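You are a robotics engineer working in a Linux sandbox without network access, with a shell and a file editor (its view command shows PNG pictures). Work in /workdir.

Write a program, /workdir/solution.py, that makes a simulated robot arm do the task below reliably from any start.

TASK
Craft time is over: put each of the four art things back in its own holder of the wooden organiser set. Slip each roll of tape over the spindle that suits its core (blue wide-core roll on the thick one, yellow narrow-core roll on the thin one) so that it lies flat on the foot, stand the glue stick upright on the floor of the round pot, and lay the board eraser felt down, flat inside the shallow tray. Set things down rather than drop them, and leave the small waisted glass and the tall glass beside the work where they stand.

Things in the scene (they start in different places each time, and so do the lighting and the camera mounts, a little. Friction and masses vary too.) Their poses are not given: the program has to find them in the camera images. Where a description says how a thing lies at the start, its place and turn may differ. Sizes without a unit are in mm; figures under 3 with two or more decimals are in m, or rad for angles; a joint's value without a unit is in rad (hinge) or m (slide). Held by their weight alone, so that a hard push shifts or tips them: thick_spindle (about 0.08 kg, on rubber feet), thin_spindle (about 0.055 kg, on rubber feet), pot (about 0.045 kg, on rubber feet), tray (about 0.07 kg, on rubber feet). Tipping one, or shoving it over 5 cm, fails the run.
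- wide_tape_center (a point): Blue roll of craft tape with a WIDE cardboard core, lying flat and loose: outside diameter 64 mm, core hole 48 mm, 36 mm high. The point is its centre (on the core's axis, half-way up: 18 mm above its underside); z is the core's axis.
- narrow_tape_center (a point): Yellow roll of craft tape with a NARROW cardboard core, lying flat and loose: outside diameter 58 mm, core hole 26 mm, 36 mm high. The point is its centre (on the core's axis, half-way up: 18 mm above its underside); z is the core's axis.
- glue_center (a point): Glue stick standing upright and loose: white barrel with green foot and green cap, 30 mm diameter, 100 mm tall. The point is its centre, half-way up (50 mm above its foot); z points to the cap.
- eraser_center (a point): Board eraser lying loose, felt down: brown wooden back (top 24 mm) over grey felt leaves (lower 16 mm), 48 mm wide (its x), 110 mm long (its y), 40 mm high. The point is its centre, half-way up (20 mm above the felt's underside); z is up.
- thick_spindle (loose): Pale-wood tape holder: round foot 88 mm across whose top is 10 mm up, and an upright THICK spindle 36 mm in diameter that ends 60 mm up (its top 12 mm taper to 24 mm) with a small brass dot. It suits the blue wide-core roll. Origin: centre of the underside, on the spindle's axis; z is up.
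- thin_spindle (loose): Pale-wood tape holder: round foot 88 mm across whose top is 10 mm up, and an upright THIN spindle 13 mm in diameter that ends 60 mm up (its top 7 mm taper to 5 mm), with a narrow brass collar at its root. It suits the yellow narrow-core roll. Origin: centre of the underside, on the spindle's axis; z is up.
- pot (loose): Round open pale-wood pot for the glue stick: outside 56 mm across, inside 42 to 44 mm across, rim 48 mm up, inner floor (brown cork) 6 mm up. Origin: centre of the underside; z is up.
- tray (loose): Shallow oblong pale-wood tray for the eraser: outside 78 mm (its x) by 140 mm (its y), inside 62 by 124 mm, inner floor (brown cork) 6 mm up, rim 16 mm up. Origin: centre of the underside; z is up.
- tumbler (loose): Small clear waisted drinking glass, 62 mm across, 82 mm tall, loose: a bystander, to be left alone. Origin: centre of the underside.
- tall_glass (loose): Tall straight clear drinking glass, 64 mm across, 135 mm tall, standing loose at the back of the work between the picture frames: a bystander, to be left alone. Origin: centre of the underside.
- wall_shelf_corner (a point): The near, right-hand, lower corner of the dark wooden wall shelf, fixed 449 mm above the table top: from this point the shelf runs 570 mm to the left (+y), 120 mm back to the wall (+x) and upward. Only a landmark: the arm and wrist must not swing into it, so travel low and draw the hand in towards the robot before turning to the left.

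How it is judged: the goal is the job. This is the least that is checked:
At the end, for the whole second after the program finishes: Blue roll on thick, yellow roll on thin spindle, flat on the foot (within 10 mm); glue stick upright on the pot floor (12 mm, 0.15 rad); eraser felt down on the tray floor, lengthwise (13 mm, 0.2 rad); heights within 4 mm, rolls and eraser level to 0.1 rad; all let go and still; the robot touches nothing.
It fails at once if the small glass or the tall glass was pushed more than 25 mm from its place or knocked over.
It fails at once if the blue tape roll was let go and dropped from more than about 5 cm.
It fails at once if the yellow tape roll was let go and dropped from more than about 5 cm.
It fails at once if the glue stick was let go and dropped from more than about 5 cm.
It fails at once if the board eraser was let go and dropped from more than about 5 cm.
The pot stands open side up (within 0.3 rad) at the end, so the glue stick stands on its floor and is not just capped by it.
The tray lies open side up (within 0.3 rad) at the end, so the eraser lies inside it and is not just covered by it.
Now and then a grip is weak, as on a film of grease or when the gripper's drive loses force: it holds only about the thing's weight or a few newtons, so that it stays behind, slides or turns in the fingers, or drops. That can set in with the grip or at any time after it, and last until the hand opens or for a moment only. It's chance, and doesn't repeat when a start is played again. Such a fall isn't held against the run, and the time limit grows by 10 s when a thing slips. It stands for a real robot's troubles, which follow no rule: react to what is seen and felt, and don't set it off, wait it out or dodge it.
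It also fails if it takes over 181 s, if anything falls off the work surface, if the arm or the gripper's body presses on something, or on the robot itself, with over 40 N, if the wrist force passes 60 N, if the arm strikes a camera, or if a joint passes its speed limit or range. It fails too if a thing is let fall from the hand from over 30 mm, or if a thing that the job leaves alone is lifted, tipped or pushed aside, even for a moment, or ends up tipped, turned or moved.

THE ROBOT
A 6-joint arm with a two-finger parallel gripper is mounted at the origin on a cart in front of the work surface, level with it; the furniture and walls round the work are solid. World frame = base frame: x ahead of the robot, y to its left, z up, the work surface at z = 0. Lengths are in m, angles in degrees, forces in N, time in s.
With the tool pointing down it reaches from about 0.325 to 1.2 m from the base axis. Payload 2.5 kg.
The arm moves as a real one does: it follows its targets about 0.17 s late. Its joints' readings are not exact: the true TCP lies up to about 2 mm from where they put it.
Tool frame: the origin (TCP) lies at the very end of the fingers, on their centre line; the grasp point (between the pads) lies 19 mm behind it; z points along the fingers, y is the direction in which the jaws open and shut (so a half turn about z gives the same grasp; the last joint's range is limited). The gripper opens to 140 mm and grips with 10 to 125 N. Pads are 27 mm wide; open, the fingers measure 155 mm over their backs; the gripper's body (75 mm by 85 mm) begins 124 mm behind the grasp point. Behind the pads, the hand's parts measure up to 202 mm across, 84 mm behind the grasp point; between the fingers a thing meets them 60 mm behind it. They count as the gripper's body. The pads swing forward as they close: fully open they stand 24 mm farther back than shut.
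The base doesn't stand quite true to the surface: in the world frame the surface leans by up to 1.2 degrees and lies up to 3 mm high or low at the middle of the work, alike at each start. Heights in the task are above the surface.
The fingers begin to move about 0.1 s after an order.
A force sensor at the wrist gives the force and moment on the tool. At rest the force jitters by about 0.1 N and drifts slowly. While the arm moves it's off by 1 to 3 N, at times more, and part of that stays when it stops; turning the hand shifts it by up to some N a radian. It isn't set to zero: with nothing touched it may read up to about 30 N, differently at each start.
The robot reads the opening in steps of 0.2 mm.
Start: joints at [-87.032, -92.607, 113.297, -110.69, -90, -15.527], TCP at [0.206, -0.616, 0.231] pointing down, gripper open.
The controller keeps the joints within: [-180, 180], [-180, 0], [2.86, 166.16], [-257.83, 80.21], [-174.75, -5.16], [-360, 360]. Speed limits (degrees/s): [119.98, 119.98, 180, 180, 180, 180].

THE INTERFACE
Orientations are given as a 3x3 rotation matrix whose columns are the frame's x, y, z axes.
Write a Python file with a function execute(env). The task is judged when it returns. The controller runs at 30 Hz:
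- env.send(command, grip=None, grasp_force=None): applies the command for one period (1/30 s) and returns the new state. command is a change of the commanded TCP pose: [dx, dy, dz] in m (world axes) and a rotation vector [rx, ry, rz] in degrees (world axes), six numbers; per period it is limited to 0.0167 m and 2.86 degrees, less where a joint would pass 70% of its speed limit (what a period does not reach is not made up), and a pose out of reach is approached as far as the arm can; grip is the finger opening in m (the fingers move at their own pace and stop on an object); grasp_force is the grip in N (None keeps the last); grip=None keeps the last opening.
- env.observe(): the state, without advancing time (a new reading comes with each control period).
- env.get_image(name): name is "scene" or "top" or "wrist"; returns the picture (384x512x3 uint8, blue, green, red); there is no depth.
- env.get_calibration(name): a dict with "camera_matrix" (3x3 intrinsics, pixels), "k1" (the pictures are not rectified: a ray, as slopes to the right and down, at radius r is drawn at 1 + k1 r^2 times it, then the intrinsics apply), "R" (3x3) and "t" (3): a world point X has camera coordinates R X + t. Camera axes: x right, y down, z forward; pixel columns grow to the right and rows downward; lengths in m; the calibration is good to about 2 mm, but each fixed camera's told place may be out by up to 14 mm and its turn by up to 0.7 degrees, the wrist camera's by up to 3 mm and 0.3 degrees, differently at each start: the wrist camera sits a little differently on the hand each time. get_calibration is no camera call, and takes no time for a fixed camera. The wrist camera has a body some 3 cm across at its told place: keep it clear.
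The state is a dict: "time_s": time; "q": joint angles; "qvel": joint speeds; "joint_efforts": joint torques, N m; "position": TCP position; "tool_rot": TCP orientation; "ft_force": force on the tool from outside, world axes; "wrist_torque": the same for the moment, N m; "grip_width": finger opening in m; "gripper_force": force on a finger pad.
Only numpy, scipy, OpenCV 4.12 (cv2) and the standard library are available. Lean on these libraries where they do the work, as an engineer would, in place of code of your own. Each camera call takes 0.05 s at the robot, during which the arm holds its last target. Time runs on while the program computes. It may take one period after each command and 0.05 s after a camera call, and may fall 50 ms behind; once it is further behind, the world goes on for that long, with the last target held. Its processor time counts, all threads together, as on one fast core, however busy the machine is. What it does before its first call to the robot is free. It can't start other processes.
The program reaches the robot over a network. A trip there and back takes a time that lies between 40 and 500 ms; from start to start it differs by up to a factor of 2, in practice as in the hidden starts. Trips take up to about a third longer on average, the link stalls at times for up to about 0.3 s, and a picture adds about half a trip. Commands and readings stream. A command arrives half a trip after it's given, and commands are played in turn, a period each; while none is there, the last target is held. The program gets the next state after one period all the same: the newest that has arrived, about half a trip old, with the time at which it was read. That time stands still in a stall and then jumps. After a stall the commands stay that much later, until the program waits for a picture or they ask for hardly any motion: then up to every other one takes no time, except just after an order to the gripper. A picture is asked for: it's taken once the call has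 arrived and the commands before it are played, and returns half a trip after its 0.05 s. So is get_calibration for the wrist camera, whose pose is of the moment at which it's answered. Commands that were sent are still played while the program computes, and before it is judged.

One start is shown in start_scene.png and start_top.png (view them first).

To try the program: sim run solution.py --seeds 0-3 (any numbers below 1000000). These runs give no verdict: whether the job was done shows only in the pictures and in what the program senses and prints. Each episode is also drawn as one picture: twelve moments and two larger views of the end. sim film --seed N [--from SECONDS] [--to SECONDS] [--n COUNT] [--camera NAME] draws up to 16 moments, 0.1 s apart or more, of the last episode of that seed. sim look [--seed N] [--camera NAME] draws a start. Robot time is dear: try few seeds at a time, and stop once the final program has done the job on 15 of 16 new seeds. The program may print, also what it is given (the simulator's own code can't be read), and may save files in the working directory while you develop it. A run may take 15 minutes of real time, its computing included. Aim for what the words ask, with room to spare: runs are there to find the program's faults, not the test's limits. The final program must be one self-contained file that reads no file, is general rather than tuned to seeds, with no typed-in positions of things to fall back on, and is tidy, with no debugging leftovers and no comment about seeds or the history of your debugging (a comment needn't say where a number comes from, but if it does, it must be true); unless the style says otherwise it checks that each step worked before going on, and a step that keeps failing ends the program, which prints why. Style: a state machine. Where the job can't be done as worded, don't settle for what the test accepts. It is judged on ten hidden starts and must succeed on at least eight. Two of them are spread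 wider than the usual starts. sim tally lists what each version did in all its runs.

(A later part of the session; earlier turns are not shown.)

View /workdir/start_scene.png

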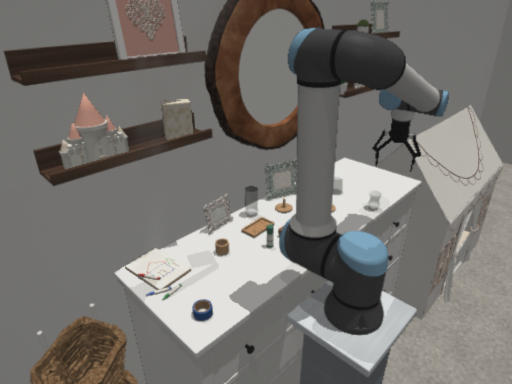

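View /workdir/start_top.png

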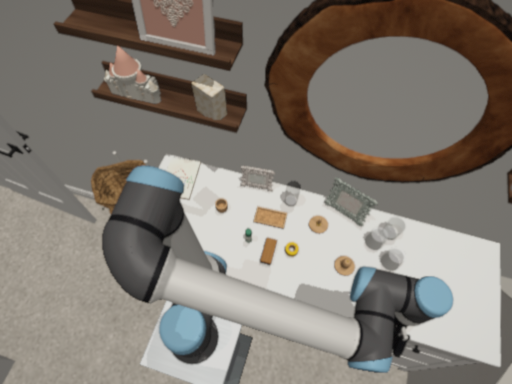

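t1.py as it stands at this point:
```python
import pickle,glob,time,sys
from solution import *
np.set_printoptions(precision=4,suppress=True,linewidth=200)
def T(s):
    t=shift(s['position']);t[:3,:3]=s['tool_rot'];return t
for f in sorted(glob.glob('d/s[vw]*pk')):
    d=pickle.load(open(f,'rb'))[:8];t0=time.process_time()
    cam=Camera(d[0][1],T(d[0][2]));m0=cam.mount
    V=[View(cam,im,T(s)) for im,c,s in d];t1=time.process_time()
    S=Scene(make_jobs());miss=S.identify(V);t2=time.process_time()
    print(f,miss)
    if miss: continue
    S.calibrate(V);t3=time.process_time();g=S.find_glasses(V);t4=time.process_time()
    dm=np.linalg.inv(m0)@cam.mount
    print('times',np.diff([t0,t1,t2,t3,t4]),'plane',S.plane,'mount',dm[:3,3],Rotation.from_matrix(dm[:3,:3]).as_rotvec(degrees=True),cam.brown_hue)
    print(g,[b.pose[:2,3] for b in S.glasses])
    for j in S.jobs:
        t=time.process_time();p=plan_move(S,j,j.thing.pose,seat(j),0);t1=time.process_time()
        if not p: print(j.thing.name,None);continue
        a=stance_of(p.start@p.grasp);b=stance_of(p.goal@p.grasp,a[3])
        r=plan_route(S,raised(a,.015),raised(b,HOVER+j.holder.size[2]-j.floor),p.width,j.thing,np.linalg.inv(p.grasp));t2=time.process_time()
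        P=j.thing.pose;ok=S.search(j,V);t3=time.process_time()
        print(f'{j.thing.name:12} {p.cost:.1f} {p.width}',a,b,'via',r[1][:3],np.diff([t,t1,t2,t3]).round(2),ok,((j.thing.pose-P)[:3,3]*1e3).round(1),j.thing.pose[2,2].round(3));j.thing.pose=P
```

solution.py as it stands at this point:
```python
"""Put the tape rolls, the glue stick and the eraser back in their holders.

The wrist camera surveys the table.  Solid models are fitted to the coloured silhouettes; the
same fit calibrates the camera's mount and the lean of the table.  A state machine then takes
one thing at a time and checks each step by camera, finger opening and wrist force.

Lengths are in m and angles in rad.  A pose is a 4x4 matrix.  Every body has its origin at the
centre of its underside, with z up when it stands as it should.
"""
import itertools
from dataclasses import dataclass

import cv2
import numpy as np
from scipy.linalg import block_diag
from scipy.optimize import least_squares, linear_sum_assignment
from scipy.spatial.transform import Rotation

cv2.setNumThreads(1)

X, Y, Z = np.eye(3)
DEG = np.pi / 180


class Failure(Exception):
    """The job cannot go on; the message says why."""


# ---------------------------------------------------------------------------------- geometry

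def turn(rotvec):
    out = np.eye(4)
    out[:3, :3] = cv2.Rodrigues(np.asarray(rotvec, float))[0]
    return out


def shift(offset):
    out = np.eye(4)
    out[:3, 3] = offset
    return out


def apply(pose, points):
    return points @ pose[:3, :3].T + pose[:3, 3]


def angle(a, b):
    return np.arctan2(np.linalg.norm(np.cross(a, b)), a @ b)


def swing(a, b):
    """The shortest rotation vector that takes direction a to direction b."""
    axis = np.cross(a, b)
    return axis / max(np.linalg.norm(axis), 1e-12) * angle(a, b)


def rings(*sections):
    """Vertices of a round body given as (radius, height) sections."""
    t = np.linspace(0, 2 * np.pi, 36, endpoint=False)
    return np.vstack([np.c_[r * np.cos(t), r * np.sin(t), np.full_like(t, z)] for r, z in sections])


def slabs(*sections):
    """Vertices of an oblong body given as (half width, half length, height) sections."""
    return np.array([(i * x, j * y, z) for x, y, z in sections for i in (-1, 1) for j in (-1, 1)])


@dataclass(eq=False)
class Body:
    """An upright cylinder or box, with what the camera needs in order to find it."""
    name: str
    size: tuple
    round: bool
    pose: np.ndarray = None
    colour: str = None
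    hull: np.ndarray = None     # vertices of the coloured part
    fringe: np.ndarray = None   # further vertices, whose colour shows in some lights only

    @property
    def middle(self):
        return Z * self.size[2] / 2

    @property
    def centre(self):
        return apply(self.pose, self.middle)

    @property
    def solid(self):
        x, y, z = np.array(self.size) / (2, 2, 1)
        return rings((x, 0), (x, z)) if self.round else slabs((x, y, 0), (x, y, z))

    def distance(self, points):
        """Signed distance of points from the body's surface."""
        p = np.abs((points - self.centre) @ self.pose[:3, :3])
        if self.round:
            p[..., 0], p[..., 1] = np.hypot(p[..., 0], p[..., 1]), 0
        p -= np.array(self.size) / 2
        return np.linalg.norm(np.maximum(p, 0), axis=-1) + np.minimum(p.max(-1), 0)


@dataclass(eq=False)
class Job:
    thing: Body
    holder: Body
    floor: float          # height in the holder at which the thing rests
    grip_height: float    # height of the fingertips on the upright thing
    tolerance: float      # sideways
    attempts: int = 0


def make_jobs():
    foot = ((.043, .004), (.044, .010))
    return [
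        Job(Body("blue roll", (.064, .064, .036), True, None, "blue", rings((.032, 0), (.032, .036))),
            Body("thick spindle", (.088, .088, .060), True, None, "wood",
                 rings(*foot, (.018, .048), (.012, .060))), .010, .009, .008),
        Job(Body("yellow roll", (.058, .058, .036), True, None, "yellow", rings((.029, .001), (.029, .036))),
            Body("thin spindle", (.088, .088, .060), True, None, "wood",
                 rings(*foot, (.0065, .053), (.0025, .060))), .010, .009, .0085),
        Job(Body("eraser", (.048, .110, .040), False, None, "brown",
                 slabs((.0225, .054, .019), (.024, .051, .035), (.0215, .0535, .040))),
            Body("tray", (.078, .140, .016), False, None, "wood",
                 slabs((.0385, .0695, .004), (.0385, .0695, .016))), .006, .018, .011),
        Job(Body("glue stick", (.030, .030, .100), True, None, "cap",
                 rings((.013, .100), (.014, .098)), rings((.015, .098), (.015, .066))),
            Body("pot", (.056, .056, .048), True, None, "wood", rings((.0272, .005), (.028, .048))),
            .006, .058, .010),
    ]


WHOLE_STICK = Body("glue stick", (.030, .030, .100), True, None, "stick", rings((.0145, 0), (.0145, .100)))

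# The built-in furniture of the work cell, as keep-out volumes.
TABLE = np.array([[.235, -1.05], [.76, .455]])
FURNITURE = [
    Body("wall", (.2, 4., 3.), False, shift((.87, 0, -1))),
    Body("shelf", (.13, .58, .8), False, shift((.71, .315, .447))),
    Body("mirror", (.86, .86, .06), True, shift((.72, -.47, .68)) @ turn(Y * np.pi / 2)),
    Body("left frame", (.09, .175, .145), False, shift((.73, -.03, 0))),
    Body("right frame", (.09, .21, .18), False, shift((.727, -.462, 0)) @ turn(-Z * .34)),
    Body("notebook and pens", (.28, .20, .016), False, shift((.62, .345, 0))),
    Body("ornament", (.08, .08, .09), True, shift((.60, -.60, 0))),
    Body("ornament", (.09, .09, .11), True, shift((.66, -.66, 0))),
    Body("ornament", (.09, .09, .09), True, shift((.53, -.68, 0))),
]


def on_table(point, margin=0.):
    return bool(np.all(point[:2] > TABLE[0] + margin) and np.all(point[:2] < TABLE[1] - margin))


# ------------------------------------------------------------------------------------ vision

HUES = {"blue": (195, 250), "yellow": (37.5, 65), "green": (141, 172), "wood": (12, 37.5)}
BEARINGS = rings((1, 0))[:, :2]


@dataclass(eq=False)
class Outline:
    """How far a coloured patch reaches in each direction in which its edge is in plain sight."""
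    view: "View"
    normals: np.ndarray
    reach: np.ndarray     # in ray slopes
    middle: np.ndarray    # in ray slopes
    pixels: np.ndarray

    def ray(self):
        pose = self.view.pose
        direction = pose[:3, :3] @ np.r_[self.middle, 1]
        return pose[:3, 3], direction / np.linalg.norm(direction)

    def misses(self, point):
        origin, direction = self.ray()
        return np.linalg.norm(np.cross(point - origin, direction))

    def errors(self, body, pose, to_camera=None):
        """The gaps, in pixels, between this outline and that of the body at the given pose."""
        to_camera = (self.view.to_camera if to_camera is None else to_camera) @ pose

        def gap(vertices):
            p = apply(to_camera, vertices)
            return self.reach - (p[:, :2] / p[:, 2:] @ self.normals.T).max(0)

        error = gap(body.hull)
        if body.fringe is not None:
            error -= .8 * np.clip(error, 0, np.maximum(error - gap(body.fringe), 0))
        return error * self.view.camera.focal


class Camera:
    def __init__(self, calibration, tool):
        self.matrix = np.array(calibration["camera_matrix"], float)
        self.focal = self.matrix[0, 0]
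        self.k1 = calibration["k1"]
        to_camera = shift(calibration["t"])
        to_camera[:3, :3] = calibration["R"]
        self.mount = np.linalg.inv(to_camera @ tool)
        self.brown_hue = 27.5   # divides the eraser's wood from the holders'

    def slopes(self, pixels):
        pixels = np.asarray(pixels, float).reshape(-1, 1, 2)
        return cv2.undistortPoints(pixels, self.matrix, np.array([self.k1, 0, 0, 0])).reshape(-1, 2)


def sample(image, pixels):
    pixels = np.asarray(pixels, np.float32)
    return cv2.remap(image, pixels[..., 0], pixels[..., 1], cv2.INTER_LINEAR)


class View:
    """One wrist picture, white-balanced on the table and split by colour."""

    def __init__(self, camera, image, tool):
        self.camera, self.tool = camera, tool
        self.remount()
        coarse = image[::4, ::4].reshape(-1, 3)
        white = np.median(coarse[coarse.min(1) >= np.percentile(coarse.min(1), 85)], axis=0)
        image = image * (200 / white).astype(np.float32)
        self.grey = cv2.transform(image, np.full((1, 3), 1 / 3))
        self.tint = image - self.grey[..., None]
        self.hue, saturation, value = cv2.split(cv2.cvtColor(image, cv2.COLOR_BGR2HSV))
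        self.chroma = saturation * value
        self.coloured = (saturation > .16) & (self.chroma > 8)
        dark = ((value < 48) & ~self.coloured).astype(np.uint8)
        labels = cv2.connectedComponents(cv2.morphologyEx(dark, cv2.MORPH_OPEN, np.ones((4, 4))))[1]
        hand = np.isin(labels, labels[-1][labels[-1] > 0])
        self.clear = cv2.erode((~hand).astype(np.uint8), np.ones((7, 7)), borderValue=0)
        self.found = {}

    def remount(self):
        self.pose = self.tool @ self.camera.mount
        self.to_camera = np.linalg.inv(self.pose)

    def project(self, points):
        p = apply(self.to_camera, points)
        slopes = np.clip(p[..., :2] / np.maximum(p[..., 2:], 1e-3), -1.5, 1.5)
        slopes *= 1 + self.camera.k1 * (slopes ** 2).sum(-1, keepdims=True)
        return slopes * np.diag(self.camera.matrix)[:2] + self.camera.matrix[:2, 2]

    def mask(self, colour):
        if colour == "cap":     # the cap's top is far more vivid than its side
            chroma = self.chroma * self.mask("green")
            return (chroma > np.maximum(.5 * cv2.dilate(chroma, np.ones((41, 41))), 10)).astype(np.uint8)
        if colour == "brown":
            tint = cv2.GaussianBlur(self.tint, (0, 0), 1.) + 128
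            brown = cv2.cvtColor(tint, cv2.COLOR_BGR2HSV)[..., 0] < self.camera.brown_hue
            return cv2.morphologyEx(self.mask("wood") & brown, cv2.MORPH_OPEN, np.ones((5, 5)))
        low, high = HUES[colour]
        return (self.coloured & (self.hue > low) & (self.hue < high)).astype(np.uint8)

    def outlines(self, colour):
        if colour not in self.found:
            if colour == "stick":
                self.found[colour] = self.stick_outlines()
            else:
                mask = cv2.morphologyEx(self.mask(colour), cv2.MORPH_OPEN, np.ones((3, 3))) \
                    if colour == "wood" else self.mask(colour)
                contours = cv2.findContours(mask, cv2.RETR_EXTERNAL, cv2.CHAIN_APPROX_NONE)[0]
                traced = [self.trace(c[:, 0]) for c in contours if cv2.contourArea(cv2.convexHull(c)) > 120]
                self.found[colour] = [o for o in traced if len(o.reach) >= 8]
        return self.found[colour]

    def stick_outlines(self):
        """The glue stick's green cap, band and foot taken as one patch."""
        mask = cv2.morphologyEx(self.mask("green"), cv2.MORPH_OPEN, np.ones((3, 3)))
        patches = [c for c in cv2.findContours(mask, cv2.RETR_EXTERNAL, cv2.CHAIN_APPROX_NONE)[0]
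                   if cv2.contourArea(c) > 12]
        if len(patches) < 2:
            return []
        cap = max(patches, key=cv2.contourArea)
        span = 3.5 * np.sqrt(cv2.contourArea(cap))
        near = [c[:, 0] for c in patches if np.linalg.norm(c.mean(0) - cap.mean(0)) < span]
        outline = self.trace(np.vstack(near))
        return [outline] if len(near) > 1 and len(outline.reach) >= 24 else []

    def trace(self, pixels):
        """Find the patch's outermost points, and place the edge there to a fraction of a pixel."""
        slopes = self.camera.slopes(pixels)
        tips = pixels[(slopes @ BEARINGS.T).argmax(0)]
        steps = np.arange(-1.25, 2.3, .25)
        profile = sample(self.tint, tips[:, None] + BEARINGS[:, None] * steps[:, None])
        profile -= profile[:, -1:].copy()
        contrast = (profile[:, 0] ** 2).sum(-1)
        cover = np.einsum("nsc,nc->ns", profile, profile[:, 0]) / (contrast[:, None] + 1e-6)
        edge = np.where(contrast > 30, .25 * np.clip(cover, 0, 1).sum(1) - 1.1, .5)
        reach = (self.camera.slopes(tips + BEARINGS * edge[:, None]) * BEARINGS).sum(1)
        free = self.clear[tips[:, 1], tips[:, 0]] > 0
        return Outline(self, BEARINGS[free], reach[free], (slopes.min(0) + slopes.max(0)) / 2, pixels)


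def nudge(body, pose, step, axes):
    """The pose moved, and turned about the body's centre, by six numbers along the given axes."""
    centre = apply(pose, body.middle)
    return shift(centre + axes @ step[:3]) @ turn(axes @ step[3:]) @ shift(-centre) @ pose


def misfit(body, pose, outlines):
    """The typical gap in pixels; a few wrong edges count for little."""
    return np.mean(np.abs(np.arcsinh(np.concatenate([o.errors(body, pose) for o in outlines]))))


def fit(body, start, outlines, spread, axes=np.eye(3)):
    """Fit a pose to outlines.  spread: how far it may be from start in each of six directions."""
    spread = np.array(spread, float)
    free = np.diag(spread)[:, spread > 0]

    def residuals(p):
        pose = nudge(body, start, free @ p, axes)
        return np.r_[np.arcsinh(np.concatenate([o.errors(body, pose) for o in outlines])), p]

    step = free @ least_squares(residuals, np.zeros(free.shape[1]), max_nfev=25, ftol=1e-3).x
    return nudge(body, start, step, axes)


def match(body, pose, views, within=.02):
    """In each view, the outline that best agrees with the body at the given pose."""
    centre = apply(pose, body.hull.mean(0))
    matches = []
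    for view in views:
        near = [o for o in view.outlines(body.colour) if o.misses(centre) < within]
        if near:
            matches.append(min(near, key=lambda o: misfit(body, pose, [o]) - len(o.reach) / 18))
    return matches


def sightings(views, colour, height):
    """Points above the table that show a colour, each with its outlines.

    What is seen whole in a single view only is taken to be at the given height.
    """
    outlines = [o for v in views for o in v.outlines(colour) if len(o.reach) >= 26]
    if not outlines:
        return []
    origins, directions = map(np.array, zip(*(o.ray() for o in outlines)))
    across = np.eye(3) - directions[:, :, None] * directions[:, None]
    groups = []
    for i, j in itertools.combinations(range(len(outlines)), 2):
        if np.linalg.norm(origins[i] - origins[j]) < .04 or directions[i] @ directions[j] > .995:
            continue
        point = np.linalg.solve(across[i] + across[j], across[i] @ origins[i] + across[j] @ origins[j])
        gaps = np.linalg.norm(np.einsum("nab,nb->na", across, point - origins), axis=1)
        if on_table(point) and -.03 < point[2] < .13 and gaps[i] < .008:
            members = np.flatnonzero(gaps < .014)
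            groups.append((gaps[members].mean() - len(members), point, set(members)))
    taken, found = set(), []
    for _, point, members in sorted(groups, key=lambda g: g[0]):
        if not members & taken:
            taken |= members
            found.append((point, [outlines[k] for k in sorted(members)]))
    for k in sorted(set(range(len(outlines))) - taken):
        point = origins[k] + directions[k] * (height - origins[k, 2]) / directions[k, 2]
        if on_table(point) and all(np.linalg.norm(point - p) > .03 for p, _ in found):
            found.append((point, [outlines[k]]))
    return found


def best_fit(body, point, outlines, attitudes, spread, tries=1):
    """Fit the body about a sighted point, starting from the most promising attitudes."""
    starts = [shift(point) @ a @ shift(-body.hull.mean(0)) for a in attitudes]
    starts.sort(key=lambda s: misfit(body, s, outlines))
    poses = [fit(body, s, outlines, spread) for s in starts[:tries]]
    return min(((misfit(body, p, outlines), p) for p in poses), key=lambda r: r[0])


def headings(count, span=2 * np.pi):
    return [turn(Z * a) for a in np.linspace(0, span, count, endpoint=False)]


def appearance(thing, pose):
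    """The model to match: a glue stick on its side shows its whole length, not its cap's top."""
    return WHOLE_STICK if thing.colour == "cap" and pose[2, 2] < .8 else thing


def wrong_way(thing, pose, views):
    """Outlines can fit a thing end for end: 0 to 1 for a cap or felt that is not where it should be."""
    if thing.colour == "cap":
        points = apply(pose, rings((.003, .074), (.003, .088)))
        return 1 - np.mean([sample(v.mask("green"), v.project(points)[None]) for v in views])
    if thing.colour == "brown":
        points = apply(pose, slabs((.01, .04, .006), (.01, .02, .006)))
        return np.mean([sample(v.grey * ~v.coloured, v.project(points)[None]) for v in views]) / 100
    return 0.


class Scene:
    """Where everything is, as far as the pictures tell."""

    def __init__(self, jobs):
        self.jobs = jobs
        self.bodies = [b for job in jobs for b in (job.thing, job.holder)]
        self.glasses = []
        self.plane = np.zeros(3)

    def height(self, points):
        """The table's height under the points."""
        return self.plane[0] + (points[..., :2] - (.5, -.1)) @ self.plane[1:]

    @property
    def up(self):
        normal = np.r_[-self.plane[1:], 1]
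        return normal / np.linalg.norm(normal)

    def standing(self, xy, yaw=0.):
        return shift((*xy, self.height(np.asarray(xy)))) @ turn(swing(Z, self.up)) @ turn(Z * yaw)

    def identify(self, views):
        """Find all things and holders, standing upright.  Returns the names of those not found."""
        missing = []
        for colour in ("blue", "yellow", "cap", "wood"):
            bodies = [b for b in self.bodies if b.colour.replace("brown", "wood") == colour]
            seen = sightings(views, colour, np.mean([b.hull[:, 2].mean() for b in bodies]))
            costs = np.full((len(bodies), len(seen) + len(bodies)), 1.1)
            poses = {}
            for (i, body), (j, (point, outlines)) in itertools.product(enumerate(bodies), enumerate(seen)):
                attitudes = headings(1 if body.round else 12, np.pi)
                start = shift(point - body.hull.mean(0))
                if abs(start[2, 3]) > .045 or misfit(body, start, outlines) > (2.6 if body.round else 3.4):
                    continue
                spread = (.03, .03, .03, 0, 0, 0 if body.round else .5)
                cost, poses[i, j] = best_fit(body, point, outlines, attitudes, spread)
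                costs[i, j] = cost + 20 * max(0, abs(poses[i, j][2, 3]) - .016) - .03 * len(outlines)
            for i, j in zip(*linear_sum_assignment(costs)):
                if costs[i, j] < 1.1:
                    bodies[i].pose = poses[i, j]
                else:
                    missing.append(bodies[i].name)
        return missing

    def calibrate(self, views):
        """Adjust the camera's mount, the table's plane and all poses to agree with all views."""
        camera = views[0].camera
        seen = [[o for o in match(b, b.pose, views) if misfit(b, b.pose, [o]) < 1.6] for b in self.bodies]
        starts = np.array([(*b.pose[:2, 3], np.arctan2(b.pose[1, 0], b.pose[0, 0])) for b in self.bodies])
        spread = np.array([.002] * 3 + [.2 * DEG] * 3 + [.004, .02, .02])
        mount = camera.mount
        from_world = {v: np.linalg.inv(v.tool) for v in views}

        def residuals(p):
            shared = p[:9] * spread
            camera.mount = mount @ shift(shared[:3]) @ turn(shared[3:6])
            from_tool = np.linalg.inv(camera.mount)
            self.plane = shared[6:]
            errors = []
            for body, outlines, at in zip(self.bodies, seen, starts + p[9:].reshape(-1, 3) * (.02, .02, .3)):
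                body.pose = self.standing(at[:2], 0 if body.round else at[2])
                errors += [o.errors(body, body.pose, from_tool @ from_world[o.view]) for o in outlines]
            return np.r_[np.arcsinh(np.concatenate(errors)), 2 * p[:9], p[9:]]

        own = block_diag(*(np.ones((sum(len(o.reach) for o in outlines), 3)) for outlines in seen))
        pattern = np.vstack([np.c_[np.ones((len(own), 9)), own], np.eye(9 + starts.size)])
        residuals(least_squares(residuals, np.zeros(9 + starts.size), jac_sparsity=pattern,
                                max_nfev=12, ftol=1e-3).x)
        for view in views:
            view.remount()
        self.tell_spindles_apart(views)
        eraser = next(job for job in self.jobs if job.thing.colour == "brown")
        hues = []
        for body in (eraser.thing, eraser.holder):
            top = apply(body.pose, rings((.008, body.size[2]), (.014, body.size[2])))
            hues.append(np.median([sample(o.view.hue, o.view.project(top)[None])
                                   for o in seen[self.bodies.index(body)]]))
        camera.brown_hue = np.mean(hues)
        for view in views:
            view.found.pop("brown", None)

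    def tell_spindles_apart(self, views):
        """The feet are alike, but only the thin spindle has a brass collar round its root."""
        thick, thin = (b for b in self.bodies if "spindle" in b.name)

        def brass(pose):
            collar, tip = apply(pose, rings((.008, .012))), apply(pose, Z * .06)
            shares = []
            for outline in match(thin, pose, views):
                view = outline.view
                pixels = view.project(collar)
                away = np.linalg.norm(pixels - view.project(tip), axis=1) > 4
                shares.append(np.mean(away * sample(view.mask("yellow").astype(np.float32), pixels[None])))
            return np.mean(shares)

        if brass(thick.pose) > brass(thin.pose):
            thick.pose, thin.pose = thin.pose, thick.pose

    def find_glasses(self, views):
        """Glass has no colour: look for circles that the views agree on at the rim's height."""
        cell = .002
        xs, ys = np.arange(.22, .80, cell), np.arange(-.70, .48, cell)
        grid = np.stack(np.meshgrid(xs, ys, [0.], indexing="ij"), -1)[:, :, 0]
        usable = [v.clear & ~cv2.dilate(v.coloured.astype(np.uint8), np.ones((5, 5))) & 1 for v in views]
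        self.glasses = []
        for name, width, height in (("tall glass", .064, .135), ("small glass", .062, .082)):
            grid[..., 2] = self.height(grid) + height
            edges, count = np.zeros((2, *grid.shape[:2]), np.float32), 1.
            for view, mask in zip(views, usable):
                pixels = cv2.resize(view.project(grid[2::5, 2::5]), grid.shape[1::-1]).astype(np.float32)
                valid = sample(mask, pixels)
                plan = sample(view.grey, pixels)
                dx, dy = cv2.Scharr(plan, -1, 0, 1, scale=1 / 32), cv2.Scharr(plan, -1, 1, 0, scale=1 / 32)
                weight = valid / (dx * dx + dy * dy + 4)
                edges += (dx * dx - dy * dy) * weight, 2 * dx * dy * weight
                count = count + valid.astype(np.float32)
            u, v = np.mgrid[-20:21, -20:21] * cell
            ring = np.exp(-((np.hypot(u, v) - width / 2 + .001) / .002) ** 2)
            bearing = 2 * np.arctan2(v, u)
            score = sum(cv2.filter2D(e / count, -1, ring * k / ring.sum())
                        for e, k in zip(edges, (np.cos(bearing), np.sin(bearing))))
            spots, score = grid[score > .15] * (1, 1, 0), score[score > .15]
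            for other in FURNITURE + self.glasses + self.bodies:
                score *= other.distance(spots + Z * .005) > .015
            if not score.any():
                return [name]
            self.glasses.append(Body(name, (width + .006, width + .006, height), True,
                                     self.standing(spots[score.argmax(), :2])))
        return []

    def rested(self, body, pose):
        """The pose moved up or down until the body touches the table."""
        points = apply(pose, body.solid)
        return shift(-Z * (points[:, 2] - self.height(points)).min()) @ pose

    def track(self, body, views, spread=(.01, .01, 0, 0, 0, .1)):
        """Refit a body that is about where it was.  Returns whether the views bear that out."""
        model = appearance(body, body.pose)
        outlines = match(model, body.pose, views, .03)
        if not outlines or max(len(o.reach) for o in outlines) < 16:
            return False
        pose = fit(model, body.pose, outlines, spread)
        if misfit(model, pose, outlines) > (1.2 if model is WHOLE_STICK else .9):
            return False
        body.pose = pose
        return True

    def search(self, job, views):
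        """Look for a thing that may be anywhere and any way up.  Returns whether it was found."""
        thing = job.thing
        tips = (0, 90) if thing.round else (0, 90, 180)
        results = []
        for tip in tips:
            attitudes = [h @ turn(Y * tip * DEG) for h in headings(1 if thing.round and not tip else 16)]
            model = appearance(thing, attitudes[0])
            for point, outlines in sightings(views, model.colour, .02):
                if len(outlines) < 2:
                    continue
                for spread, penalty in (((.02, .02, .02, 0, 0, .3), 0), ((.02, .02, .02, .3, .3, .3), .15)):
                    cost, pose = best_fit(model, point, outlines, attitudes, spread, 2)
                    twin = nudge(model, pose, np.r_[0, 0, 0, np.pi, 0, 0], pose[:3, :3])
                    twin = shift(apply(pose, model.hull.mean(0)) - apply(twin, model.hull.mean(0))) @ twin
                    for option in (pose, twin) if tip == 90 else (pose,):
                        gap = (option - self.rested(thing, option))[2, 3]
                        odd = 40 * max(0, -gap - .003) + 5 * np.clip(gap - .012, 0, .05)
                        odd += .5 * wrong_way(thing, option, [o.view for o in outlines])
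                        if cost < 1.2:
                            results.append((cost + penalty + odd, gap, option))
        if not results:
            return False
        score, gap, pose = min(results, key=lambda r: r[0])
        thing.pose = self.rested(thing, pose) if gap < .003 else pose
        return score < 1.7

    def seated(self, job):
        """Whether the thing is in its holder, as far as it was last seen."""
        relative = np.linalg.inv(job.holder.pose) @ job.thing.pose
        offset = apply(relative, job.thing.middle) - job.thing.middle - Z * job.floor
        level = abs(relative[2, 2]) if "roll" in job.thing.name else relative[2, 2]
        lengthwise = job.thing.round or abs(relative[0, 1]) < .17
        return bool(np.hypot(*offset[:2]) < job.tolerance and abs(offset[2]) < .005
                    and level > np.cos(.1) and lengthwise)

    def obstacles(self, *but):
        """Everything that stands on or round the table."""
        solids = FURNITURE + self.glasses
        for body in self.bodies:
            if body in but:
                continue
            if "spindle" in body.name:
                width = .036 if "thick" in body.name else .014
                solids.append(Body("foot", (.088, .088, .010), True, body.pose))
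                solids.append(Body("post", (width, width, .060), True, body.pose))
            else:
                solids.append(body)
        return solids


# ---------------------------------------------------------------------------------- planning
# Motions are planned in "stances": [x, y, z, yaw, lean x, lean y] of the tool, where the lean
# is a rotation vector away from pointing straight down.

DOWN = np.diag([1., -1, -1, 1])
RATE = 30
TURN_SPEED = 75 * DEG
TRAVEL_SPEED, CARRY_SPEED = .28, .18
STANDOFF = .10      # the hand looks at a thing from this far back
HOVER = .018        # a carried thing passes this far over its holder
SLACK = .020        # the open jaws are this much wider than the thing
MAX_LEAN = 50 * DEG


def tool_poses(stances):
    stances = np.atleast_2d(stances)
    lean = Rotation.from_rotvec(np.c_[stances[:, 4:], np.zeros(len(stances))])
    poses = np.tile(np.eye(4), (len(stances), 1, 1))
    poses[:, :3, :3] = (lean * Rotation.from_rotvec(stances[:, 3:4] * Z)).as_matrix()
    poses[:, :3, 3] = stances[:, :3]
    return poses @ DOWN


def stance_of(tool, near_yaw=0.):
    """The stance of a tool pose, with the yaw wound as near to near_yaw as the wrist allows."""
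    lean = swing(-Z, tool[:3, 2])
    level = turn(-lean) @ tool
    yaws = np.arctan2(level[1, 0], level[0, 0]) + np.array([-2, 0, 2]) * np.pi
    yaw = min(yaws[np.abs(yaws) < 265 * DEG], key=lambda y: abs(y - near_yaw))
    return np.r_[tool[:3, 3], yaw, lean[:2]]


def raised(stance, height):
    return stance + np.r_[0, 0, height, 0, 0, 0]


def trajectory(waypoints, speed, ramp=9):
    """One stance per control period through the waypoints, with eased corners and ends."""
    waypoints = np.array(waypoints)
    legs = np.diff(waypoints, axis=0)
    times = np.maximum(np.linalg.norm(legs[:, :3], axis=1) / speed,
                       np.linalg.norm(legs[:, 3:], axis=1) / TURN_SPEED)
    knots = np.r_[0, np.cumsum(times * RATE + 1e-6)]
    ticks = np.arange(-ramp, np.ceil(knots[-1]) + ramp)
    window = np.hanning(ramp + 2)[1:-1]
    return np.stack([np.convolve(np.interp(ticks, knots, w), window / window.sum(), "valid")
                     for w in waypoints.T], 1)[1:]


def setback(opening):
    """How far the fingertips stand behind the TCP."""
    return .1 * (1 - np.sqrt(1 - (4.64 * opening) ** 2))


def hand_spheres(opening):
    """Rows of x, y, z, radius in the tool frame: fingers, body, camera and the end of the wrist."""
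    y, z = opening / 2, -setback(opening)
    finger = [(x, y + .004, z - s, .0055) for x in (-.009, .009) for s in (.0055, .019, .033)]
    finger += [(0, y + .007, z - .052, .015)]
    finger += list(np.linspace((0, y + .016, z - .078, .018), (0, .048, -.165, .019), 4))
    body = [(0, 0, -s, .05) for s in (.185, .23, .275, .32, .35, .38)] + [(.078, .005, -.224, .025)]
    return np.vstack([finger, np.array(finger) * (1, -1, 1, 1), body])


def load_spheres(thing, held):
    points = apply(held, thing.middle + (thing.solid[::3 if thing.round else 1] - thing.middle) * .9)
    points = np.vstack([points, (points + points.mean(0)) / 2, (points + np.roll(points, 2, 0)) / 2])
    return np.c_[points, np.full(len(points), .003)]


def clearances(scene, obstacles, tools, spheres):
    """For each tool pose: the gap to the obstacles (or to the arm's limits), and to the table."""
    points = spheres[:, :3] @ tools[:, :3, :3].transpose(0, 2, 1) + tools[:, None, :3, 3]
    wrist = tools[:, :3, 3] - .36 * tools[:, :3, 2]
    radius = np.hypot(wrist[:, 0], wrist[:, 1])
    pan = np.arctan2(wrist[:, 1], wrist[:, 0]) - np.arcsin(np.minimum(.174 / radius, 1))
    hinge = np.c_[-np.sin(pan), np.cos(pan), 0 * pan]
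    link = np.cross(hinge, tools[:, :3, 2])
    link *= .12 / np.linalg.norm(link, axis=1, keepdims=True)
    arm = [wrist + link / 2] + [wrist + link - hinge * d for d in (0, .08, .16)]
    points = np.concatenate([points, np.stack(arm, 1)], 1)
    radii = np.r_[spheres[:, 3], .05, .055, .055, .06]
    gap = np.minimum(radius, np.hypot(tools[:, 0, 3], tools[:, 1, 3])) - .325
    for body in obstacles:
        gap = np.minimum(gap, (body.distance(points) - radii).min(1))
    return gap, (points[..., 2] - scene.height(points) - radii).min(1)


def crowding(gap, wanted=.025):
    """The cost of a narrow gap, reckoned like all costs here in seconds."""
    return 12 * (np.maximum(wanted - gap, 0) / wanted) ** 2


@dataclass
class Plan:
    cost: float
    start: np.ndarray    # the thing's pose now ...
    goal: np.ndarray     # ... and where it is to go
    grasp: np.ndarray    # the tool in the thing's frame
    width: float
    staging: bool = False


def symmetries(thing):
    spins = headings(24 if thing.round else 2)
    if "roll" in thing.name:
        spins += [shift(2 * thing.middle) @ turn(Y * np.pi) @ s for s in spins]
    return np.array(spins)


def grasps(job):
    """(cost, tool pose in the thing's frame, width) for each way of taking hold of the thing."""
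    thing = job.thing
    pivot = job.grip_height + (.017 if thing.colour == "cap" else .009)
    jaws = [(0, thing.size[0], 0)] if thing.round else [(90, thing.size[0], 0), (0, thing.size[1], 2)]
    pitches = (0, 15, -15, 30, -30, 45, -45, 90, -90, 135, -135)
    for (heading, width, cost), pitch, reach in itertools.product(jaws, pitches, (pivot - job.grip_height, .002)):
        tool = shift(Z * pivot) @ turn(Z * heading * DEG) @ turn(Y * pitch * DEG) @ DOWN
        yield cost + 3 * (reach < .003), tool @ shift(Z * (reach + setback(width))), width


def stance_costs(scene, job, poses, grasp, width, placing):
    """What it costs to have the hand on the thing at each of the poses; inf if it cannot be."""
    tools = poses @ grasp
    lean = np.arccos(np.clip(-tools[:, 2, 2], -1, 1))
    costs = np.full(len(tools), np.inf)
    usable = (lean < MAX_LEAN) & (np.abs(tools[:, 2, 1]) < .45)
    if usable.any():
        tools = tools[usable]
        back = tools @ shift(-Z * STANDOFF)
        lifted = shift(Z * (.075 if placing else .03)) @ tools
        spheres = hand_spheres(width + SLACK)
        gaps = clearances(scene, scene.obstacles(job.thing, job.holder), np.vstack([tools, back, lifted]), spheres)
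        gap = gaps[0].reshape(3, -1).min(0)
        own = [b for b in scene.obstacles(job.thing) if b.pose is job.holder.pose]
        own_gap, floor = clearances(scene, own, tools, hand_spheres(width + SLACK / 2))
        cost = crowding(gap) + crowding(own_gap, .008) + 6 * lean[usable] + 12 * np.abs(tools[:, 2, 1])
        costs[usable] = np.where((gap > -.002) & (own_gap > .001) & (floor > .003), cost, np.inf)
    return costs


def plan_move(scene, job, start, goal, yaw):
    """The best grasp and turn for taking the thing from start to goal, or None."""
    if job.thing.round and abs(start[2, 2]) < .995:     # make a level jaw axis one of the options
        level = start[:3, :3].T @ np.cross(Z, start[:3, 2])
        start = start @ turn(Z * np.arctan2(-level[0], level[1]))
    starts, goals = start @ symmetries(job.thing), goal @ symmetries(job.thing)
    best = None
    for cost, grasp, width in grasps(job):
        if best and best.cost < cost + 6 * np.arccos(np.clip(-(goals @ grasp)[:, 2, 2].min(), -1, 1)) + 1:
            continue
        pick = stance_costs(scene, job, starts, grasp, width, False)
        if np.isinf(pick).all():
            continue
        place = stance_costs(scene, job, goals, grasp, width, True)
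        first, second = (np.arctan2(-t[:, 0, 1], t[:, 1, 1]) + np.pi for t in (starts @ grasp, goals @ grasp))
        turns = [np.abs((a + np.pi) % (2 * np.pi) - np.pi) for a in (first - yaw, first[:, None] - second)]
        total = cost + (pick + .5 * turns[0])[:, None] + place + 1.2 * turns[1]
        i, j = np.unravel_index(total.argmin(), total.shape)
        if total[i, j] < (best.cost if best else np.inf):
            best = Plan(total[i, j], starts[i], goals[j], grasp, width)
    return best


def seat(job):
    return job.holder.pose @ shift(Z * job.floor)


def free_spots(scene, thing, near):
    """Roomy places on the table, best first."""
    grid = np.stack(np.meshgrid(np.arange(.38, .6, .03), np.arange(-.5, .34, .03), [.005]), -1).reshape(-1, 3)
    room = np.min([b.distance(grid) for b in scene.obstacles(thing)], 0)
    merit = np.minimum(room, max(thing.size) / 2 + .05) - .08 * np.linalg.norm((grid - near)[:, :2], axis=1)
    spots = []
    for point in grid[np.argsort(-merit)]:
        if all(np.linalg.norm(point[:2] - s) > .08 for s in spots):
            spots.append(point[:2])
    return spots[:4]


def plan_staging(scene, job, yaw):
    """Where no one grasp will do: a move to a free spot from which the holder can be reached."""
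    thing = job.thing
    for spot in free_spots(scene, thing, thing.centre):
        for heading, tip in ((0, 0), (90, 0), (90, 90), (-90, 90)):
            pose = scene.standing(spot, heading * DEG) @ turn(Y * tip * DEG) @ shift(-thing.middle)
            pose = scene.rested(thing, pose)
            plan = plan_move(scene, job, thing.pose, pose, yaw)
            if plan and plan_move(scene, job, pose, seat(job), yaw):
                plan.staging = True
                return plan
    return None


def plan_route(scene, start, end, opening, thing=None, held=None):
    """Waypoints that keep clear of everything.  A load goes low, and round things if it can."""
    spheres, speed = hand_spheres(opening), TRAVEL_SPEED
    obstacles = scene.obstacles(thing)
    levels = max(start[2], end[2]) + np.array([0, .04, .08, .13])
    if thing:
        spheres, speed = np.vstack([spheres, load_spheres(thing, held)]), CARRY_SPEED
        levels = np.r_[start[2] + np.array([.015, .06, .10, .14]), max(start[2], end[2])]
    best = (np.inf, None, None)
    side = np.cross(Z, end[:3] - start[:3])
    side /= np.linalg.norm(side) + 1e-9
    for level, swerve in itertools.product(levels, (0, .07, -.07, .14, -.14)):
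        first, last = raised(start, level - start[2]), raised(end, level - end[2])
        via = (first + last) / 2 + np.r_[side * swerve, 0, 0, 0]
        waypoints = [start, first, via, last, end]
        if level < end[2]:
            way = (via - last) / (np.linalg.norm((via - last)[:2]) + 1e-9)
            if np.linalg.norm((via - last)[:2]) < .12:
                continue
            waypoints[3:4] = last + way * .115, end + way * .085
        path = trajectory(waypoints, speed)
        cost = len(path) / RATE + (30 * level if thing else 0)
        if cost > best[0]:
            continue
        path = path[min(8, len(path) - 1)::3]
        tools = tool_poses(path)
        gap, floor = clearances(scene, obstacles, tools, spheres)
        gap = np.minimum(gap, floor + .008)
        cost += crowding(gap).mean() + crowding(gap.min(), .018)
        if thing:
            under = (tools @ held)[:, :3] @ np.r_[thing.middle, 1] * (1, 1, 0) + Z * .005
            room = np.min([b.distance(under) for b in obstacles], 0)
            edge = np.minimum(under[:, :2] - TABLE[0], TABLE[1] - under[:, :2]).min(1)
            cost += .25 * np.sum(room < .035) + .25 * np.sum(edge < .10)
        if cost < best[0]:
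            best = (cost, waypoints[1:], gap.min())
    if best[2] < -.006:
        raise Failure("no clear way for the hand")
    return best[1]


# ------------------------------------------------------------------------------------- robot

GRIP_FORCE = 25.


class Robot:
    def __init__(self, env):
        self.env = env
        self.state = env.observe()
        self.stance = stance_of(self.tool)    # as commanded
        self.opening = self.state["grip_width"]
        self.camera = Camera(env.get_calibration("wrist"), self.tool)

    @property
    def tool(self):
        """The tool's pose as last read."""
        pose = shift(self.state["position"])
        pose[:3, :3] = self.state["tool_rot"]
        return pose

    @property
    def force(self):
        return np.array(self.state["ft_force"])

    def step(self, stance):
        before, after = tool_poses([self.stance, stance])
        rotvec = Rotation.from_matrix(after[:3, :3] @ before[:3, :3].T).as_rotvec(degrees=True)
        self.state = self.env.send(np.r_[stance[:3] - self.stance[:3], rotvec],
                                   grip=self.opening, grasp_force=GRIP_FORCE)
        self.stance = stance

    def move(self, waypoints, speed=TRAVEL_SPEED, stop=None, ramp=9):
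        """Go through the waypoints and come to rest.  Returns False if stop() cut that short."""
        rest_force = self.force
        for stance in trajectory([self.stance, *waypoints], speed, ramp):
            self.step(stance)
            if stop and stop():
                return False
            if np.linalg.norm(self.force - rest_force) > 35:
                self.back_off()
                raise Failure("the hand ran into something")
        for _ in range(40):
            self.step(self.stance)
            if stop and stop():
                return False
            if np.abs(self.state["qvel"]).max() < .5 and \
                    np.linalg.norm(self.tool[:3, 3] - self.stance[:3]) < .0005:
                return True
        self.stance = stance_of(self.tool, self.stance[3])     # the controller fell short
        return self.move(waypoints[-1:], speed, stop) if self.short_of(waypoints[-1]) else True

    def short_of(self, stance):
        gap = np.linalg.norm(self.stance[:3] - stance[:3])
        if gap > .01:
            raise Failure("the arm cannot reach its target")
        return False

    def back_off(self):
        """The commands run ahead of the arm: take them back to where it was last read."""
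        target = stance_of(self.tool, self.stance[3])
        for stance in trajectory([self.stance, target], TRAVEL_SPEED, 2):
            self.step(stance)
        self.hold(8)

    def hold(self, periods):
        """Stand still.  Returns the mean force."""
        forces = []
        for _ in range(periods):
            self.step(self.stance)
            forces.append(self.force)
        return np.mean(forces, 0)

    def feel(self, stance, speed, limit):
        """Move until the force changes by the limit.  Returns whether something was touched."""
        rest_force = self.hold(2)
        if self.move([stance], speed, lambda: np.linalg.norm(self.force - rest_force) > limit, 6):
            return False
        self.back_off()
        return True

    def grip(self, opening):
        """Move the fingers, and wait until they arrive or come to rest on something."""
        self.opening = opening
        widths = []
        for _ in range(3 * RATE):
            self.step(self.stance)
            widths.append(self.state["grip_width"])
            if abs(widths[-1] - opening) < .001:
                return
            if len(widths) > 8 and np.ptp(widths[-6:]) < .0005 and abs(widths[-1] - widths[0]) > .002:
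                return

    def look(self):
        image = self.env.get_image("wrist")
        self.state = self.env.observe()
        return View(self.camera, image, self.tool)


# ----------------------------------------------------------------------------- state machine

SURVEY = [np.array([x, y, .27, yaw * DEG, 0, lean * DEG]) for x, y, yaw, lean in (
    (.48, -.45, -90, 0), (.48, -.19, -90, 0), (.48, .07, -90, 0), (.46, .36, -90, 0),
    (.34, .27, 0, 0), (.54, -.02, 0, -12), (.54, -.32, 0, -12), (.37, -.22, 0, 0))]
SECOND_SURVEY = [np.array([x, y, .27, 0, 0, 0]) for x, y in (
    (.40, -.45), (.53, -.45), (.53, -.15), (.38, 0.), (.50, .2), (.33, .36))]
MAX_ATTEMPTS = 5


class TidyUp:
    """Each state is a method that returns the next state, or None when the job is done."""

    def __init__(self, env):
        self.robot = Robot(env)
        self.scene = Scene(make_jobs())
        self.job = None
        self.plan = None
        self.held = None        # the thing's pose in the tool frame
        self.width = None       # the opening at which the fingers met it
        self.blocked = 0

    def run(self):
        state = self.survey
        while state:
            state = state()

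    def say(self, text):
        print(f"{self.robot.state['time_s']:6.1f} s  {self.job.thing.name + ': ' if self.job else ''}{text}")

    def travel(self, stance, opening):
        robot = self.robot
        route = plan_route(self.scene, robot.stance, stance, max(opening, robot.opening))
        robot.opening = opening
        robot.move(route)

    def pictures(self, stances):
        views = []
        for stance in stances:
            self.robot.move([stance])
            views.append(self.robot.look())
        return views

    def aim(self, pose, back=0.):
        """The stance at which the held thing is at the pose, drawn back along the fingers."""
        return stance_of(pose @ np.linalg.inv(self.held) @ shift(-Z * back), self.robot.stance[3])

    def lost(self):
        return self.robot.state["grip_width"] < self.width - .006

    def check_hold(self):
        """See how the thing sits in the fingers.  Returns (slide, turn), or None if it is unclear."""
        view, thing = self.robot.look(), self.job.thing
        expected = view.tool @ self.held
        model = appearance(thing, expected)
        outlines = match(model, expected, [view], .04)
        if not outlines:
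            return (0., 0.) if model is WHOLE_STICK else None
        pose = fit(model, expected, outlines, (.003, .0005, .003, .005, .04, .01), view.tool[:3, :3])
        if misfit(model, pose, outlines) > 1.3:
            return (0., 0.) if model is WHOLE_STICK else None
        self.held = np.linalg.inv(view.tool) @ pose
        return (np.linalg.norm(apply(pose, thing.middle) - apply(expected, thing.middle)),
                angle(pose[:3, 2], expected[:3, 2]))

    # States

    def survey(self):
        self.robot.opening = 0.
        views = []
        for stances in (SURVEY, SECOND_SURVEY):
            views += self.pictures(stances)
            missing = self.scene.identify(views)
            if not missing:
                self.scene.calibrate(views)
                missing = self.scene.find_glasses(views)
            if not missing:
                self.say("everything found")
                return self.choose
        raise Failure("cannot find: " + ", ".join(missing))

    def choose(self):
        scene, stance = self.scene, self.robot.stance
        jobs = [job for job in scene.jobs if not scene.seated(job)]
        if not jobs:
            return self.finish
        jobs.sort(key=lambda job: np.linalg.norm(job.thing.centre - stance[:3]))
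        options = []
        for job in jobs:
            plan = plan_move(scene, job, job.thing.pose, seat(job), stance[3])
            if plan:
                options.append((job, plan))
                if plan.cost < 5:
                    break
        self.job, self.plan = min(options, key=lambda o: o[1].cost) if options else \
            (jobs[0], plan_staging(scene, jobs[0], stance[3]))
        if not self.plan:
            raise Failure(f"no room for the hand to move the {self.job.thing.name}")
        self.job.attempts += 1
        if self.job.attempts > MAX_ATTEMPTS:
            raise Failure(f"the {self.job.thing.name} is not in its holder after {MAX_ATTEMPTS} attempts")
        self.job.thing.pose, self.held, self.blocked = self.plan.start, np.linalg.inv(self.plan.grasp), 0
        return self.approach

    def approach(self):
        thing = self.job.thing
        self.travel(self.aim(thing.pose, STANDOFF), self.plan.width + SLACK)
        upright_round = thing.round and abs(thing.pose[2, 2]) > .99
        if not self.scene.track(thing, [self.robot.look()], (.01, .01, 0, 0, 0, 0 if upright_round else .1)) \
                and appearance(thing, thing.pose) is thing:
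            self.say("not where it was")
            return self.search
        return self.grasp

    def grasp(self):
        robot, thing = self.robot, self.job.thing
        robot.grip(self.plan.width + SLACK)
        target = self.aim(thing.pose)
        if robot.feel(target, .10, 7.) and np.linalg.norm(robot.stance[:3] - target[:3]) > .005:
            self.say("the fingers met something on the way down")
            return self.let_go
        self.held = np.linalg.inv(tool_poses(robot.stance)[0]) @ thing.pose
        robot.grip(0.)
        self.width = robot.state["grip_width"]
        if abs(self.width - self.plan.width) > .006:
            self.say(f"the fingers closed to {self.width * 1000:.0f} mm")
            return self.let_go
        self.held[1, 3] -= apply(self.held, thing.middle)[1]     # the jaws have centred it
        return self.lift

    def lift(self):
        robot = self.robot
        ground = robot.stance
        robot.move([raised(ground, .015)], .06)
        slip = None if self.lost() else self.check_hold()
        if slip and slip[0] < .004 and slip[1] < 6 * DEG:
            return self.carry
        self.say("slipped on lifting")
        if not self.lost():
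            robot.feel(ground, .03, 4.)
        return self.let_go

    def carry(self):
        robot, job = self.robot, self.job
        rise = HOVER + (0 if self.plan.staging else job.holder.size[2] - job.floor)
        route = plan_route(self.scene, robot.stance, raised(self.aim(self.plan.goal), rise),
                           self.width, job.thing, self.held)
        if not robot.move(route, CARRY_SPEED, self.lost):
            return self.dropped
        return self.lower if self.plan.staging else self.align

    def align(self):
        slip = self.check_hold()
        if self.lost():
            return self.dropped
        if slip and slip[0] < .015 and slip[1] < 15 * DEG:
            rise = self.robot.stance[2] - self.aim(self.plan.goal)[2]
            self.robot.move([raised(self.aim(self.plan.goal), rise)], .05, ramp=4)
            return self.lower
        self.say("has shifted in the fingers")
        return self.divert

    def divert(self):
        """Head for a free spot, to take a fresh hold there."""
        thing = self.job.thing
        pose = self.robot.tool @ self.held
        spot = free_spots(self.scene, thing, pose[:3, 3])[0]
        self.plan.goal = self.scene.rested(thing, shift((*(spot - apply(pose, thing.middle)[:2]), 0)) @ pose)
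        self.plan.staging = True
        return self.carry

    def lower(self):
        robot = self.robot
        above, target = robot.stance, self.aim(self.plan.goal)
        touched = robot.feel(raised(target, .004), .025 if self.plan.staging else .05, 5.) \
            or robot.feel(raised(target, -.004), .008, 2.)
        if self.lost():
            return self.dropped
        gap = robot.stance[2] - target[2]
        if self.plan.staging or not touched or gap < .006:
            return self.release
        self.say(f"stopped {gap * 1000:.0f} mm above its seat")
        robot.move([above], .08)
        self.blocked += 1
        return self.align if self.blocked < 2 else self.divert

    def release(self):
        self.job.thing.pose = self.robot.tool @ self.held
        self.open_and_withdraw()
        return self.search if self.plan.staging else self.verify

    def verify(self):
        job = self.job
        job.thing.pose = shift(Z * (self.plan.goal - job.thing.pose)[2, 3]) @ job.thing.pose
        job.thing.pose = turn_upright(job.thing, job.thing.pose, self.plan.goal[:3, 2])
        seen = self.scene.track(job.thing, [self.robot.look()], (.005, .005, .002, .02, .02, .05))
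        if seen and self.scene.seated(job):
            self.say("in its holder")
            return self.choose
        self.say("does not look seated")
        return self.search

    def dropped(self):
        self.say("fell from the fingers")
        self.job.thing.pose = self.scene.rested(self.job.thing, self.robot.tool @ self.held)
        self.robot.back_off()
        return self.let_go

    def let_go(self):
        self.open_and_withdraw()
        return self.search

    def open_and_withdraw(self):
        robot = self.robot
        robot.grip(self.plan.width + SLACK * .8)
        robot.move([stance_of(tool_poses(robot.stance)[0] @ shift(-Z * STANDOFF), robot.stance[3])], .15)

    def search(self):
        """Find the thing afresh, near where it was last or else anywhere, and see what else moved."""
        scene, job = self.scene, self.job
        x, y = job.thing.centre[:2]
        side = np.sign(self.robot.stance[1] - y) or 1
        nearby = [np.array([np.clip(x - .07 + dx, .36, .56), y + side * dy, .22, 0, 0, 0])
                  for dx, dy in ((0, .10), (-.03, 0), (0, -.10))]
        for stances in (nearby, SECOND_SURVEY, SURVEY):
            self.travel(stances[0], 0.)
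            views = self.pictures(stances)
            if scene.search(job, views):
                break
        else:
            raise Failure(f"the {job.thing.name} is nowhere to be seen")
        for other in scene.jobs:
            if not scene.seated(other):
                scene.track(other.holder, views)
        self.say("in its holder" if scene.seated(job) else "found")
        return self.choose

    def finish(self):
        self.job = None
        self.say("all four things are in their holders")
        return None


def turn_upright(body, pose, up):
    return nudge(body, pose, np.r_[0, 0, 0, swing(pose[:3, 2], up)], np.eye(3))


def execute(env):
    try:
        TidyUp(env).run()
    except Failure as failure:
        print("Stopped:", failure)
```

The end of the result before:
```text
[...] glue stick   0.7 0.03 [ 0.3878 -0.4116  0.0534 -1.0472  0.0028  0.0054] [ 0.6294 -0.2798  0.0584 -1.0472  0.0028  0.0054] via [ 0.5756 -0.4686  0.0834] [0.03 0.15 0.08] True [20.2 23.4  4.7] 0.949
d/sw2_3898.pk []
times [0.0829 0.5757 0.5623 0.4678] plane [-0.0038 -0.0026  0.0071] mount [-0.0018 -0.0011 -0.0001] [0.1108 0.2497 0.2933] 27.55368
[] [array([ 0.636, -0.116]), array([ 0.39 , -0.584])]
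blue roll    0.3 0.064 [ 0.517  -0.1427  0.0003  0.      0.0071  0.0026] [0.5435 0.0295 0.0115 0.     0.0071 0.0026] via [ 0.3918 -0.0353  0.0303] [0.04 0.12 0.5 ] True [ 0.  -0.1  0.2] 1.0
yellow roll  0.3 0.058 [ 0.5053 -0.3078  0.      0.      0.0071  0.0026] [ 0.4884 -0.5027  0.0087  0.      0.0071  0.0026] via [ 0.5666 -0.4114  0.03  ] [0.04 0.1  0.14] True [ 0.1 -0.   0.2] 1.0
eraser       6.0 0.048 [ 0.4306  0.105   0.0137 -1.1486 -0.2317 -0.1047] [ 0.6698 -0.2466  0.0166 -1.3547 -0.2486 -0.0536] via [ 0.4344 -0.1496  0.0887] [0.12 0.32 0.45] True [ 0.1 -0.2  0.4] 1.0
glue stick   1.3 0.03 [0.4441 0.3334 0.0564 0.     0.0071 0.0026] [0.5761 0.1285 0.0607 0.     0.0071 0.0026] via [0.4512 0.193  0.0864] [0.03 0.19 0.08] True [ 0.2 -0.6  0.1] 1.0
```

```bash
cd /workdir; cat > ed.py <<'E'
class F:
    def __init__(s,f='solution.py'): s.f=f;s.s=open(f).read()
    def __call__(s,a,b):
        assert s.s.count(a)==1,(s.s.count(a),a)
        s.s=s.s.replace(a,b);open(s.f,'w').write(s.s)
E
python3 - <<'E'
from ed import F
R=F()
R("max_nfev=12, ftol=1e-3).x)","""max_nfev=15, ftol=1e-5, x_scale="jac",
                                tr_options={"atol": 1e-10, "btol": 1e-10, "maxiter": 200}).x)""")
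R("""                        odd += .5 * wrong_way(thing, option, [o.view for o in outlines])
                        if cost < 1.2:""","""                        odd += .5 * wrong_way(thing, option, [o.view for o in outlines])
                        if cost < 1.2 and appearance(thing, option) is model:""")
R("""    if thing.colour == "cap":
        points = apply(pose, rings((.003, .074)""","""    if appearance(thing, pose) is WHOLE_STICK:
        points = apply(pose, rings((.003, .074)""")
R("""                            results.append((cost + penalty + odd, gap, option))
""","""                            results.append((cost + penalty + odd, gap, option))
            if results and min(r[0] for r in results) < .45:
                break
""")
R("""        for name, width, height in (("tall glass", .064, .135), ("small glass", .062, .082)):""","""        between_frames = (grid[..., 0] > .5) & (np.abs(grid[..., 1] + .2) < .3)
        for name, width, height, region in (("tall glass", .064, .135, between_frames),
                                            ("small glass", .062, .082, True)):""")
R("spots, score = grid[score > .15] * (1, 1, 0), score[score > .15]","likely = region & (score > .15)\n            spots, score = grid[likely] * (1, 1, 0), score[likely]")
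E
OMP_NUM_THREADS=1 python3 t1.py | grep -A1 times
```

```text
times [0.0911 0.5591 1.0015 0.4757] plane [-0.003   0.0001  0.0091] mount [-0.0015 -0.001  -0.001 ] [0.0051 0.2845 0.2119] 27.15672
[] [array([ 0.634, -0.116]), array([ 0.39 , -0.584])]
--
times [0.4008 0.5609 1.0853 0.6308] plane [-0.0044 -0.0018  0.0071] mount [-0.0013 -0.0011 -0.0014] [ 0.054  -0.0307  0.0613] 27.972654
[] [array([ 0.712, -0.2  ]), array([ 0.414, -0.502])]
--
times [0.5373 0.5373 1.0351 0.4803] plane [-0.0028 -0.0017  0.0089] mount [-0.0022  0.0006 -0.0006] [-0.1405  0.1359  0.1522] 28.503048
[] [array([ 0.714, -0.182]), array([ 0.434, -0.506])]
--
times [0.1318 0.4917 0.6884 0.4131] plane [-0.0043 -0.0023  0.0039] mount [-0.0017 -0.0006 -0.0018] [ 0.1863 -0.0596  0.1232] 28.129833
[] [array([ 0.712, -0.2  ]), array([ 0.414, -0.504])]
--
times [0.5562 0.5638 0.7897 0.4724] plane [-0.0034 -0.0055  0.0028] mount [-0.0009 -0.0005 -0.0011] [0.0282 0.1648 0.1825] 28.189623
[] [array([ 0.72 , -0.196]), array([ 0.412, -0.534])]
--
times [0.49   0.3724 0.6348 0.4415] plane [-0.0038 -0.0025  0.0071] mount [-0.0018 -0.0011 -0.0001] [0.1109 0.2496 0.2934] 27.55368
[] [array([ 0.636, -0.116]), array([ 0.39 , -0.584])]
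```

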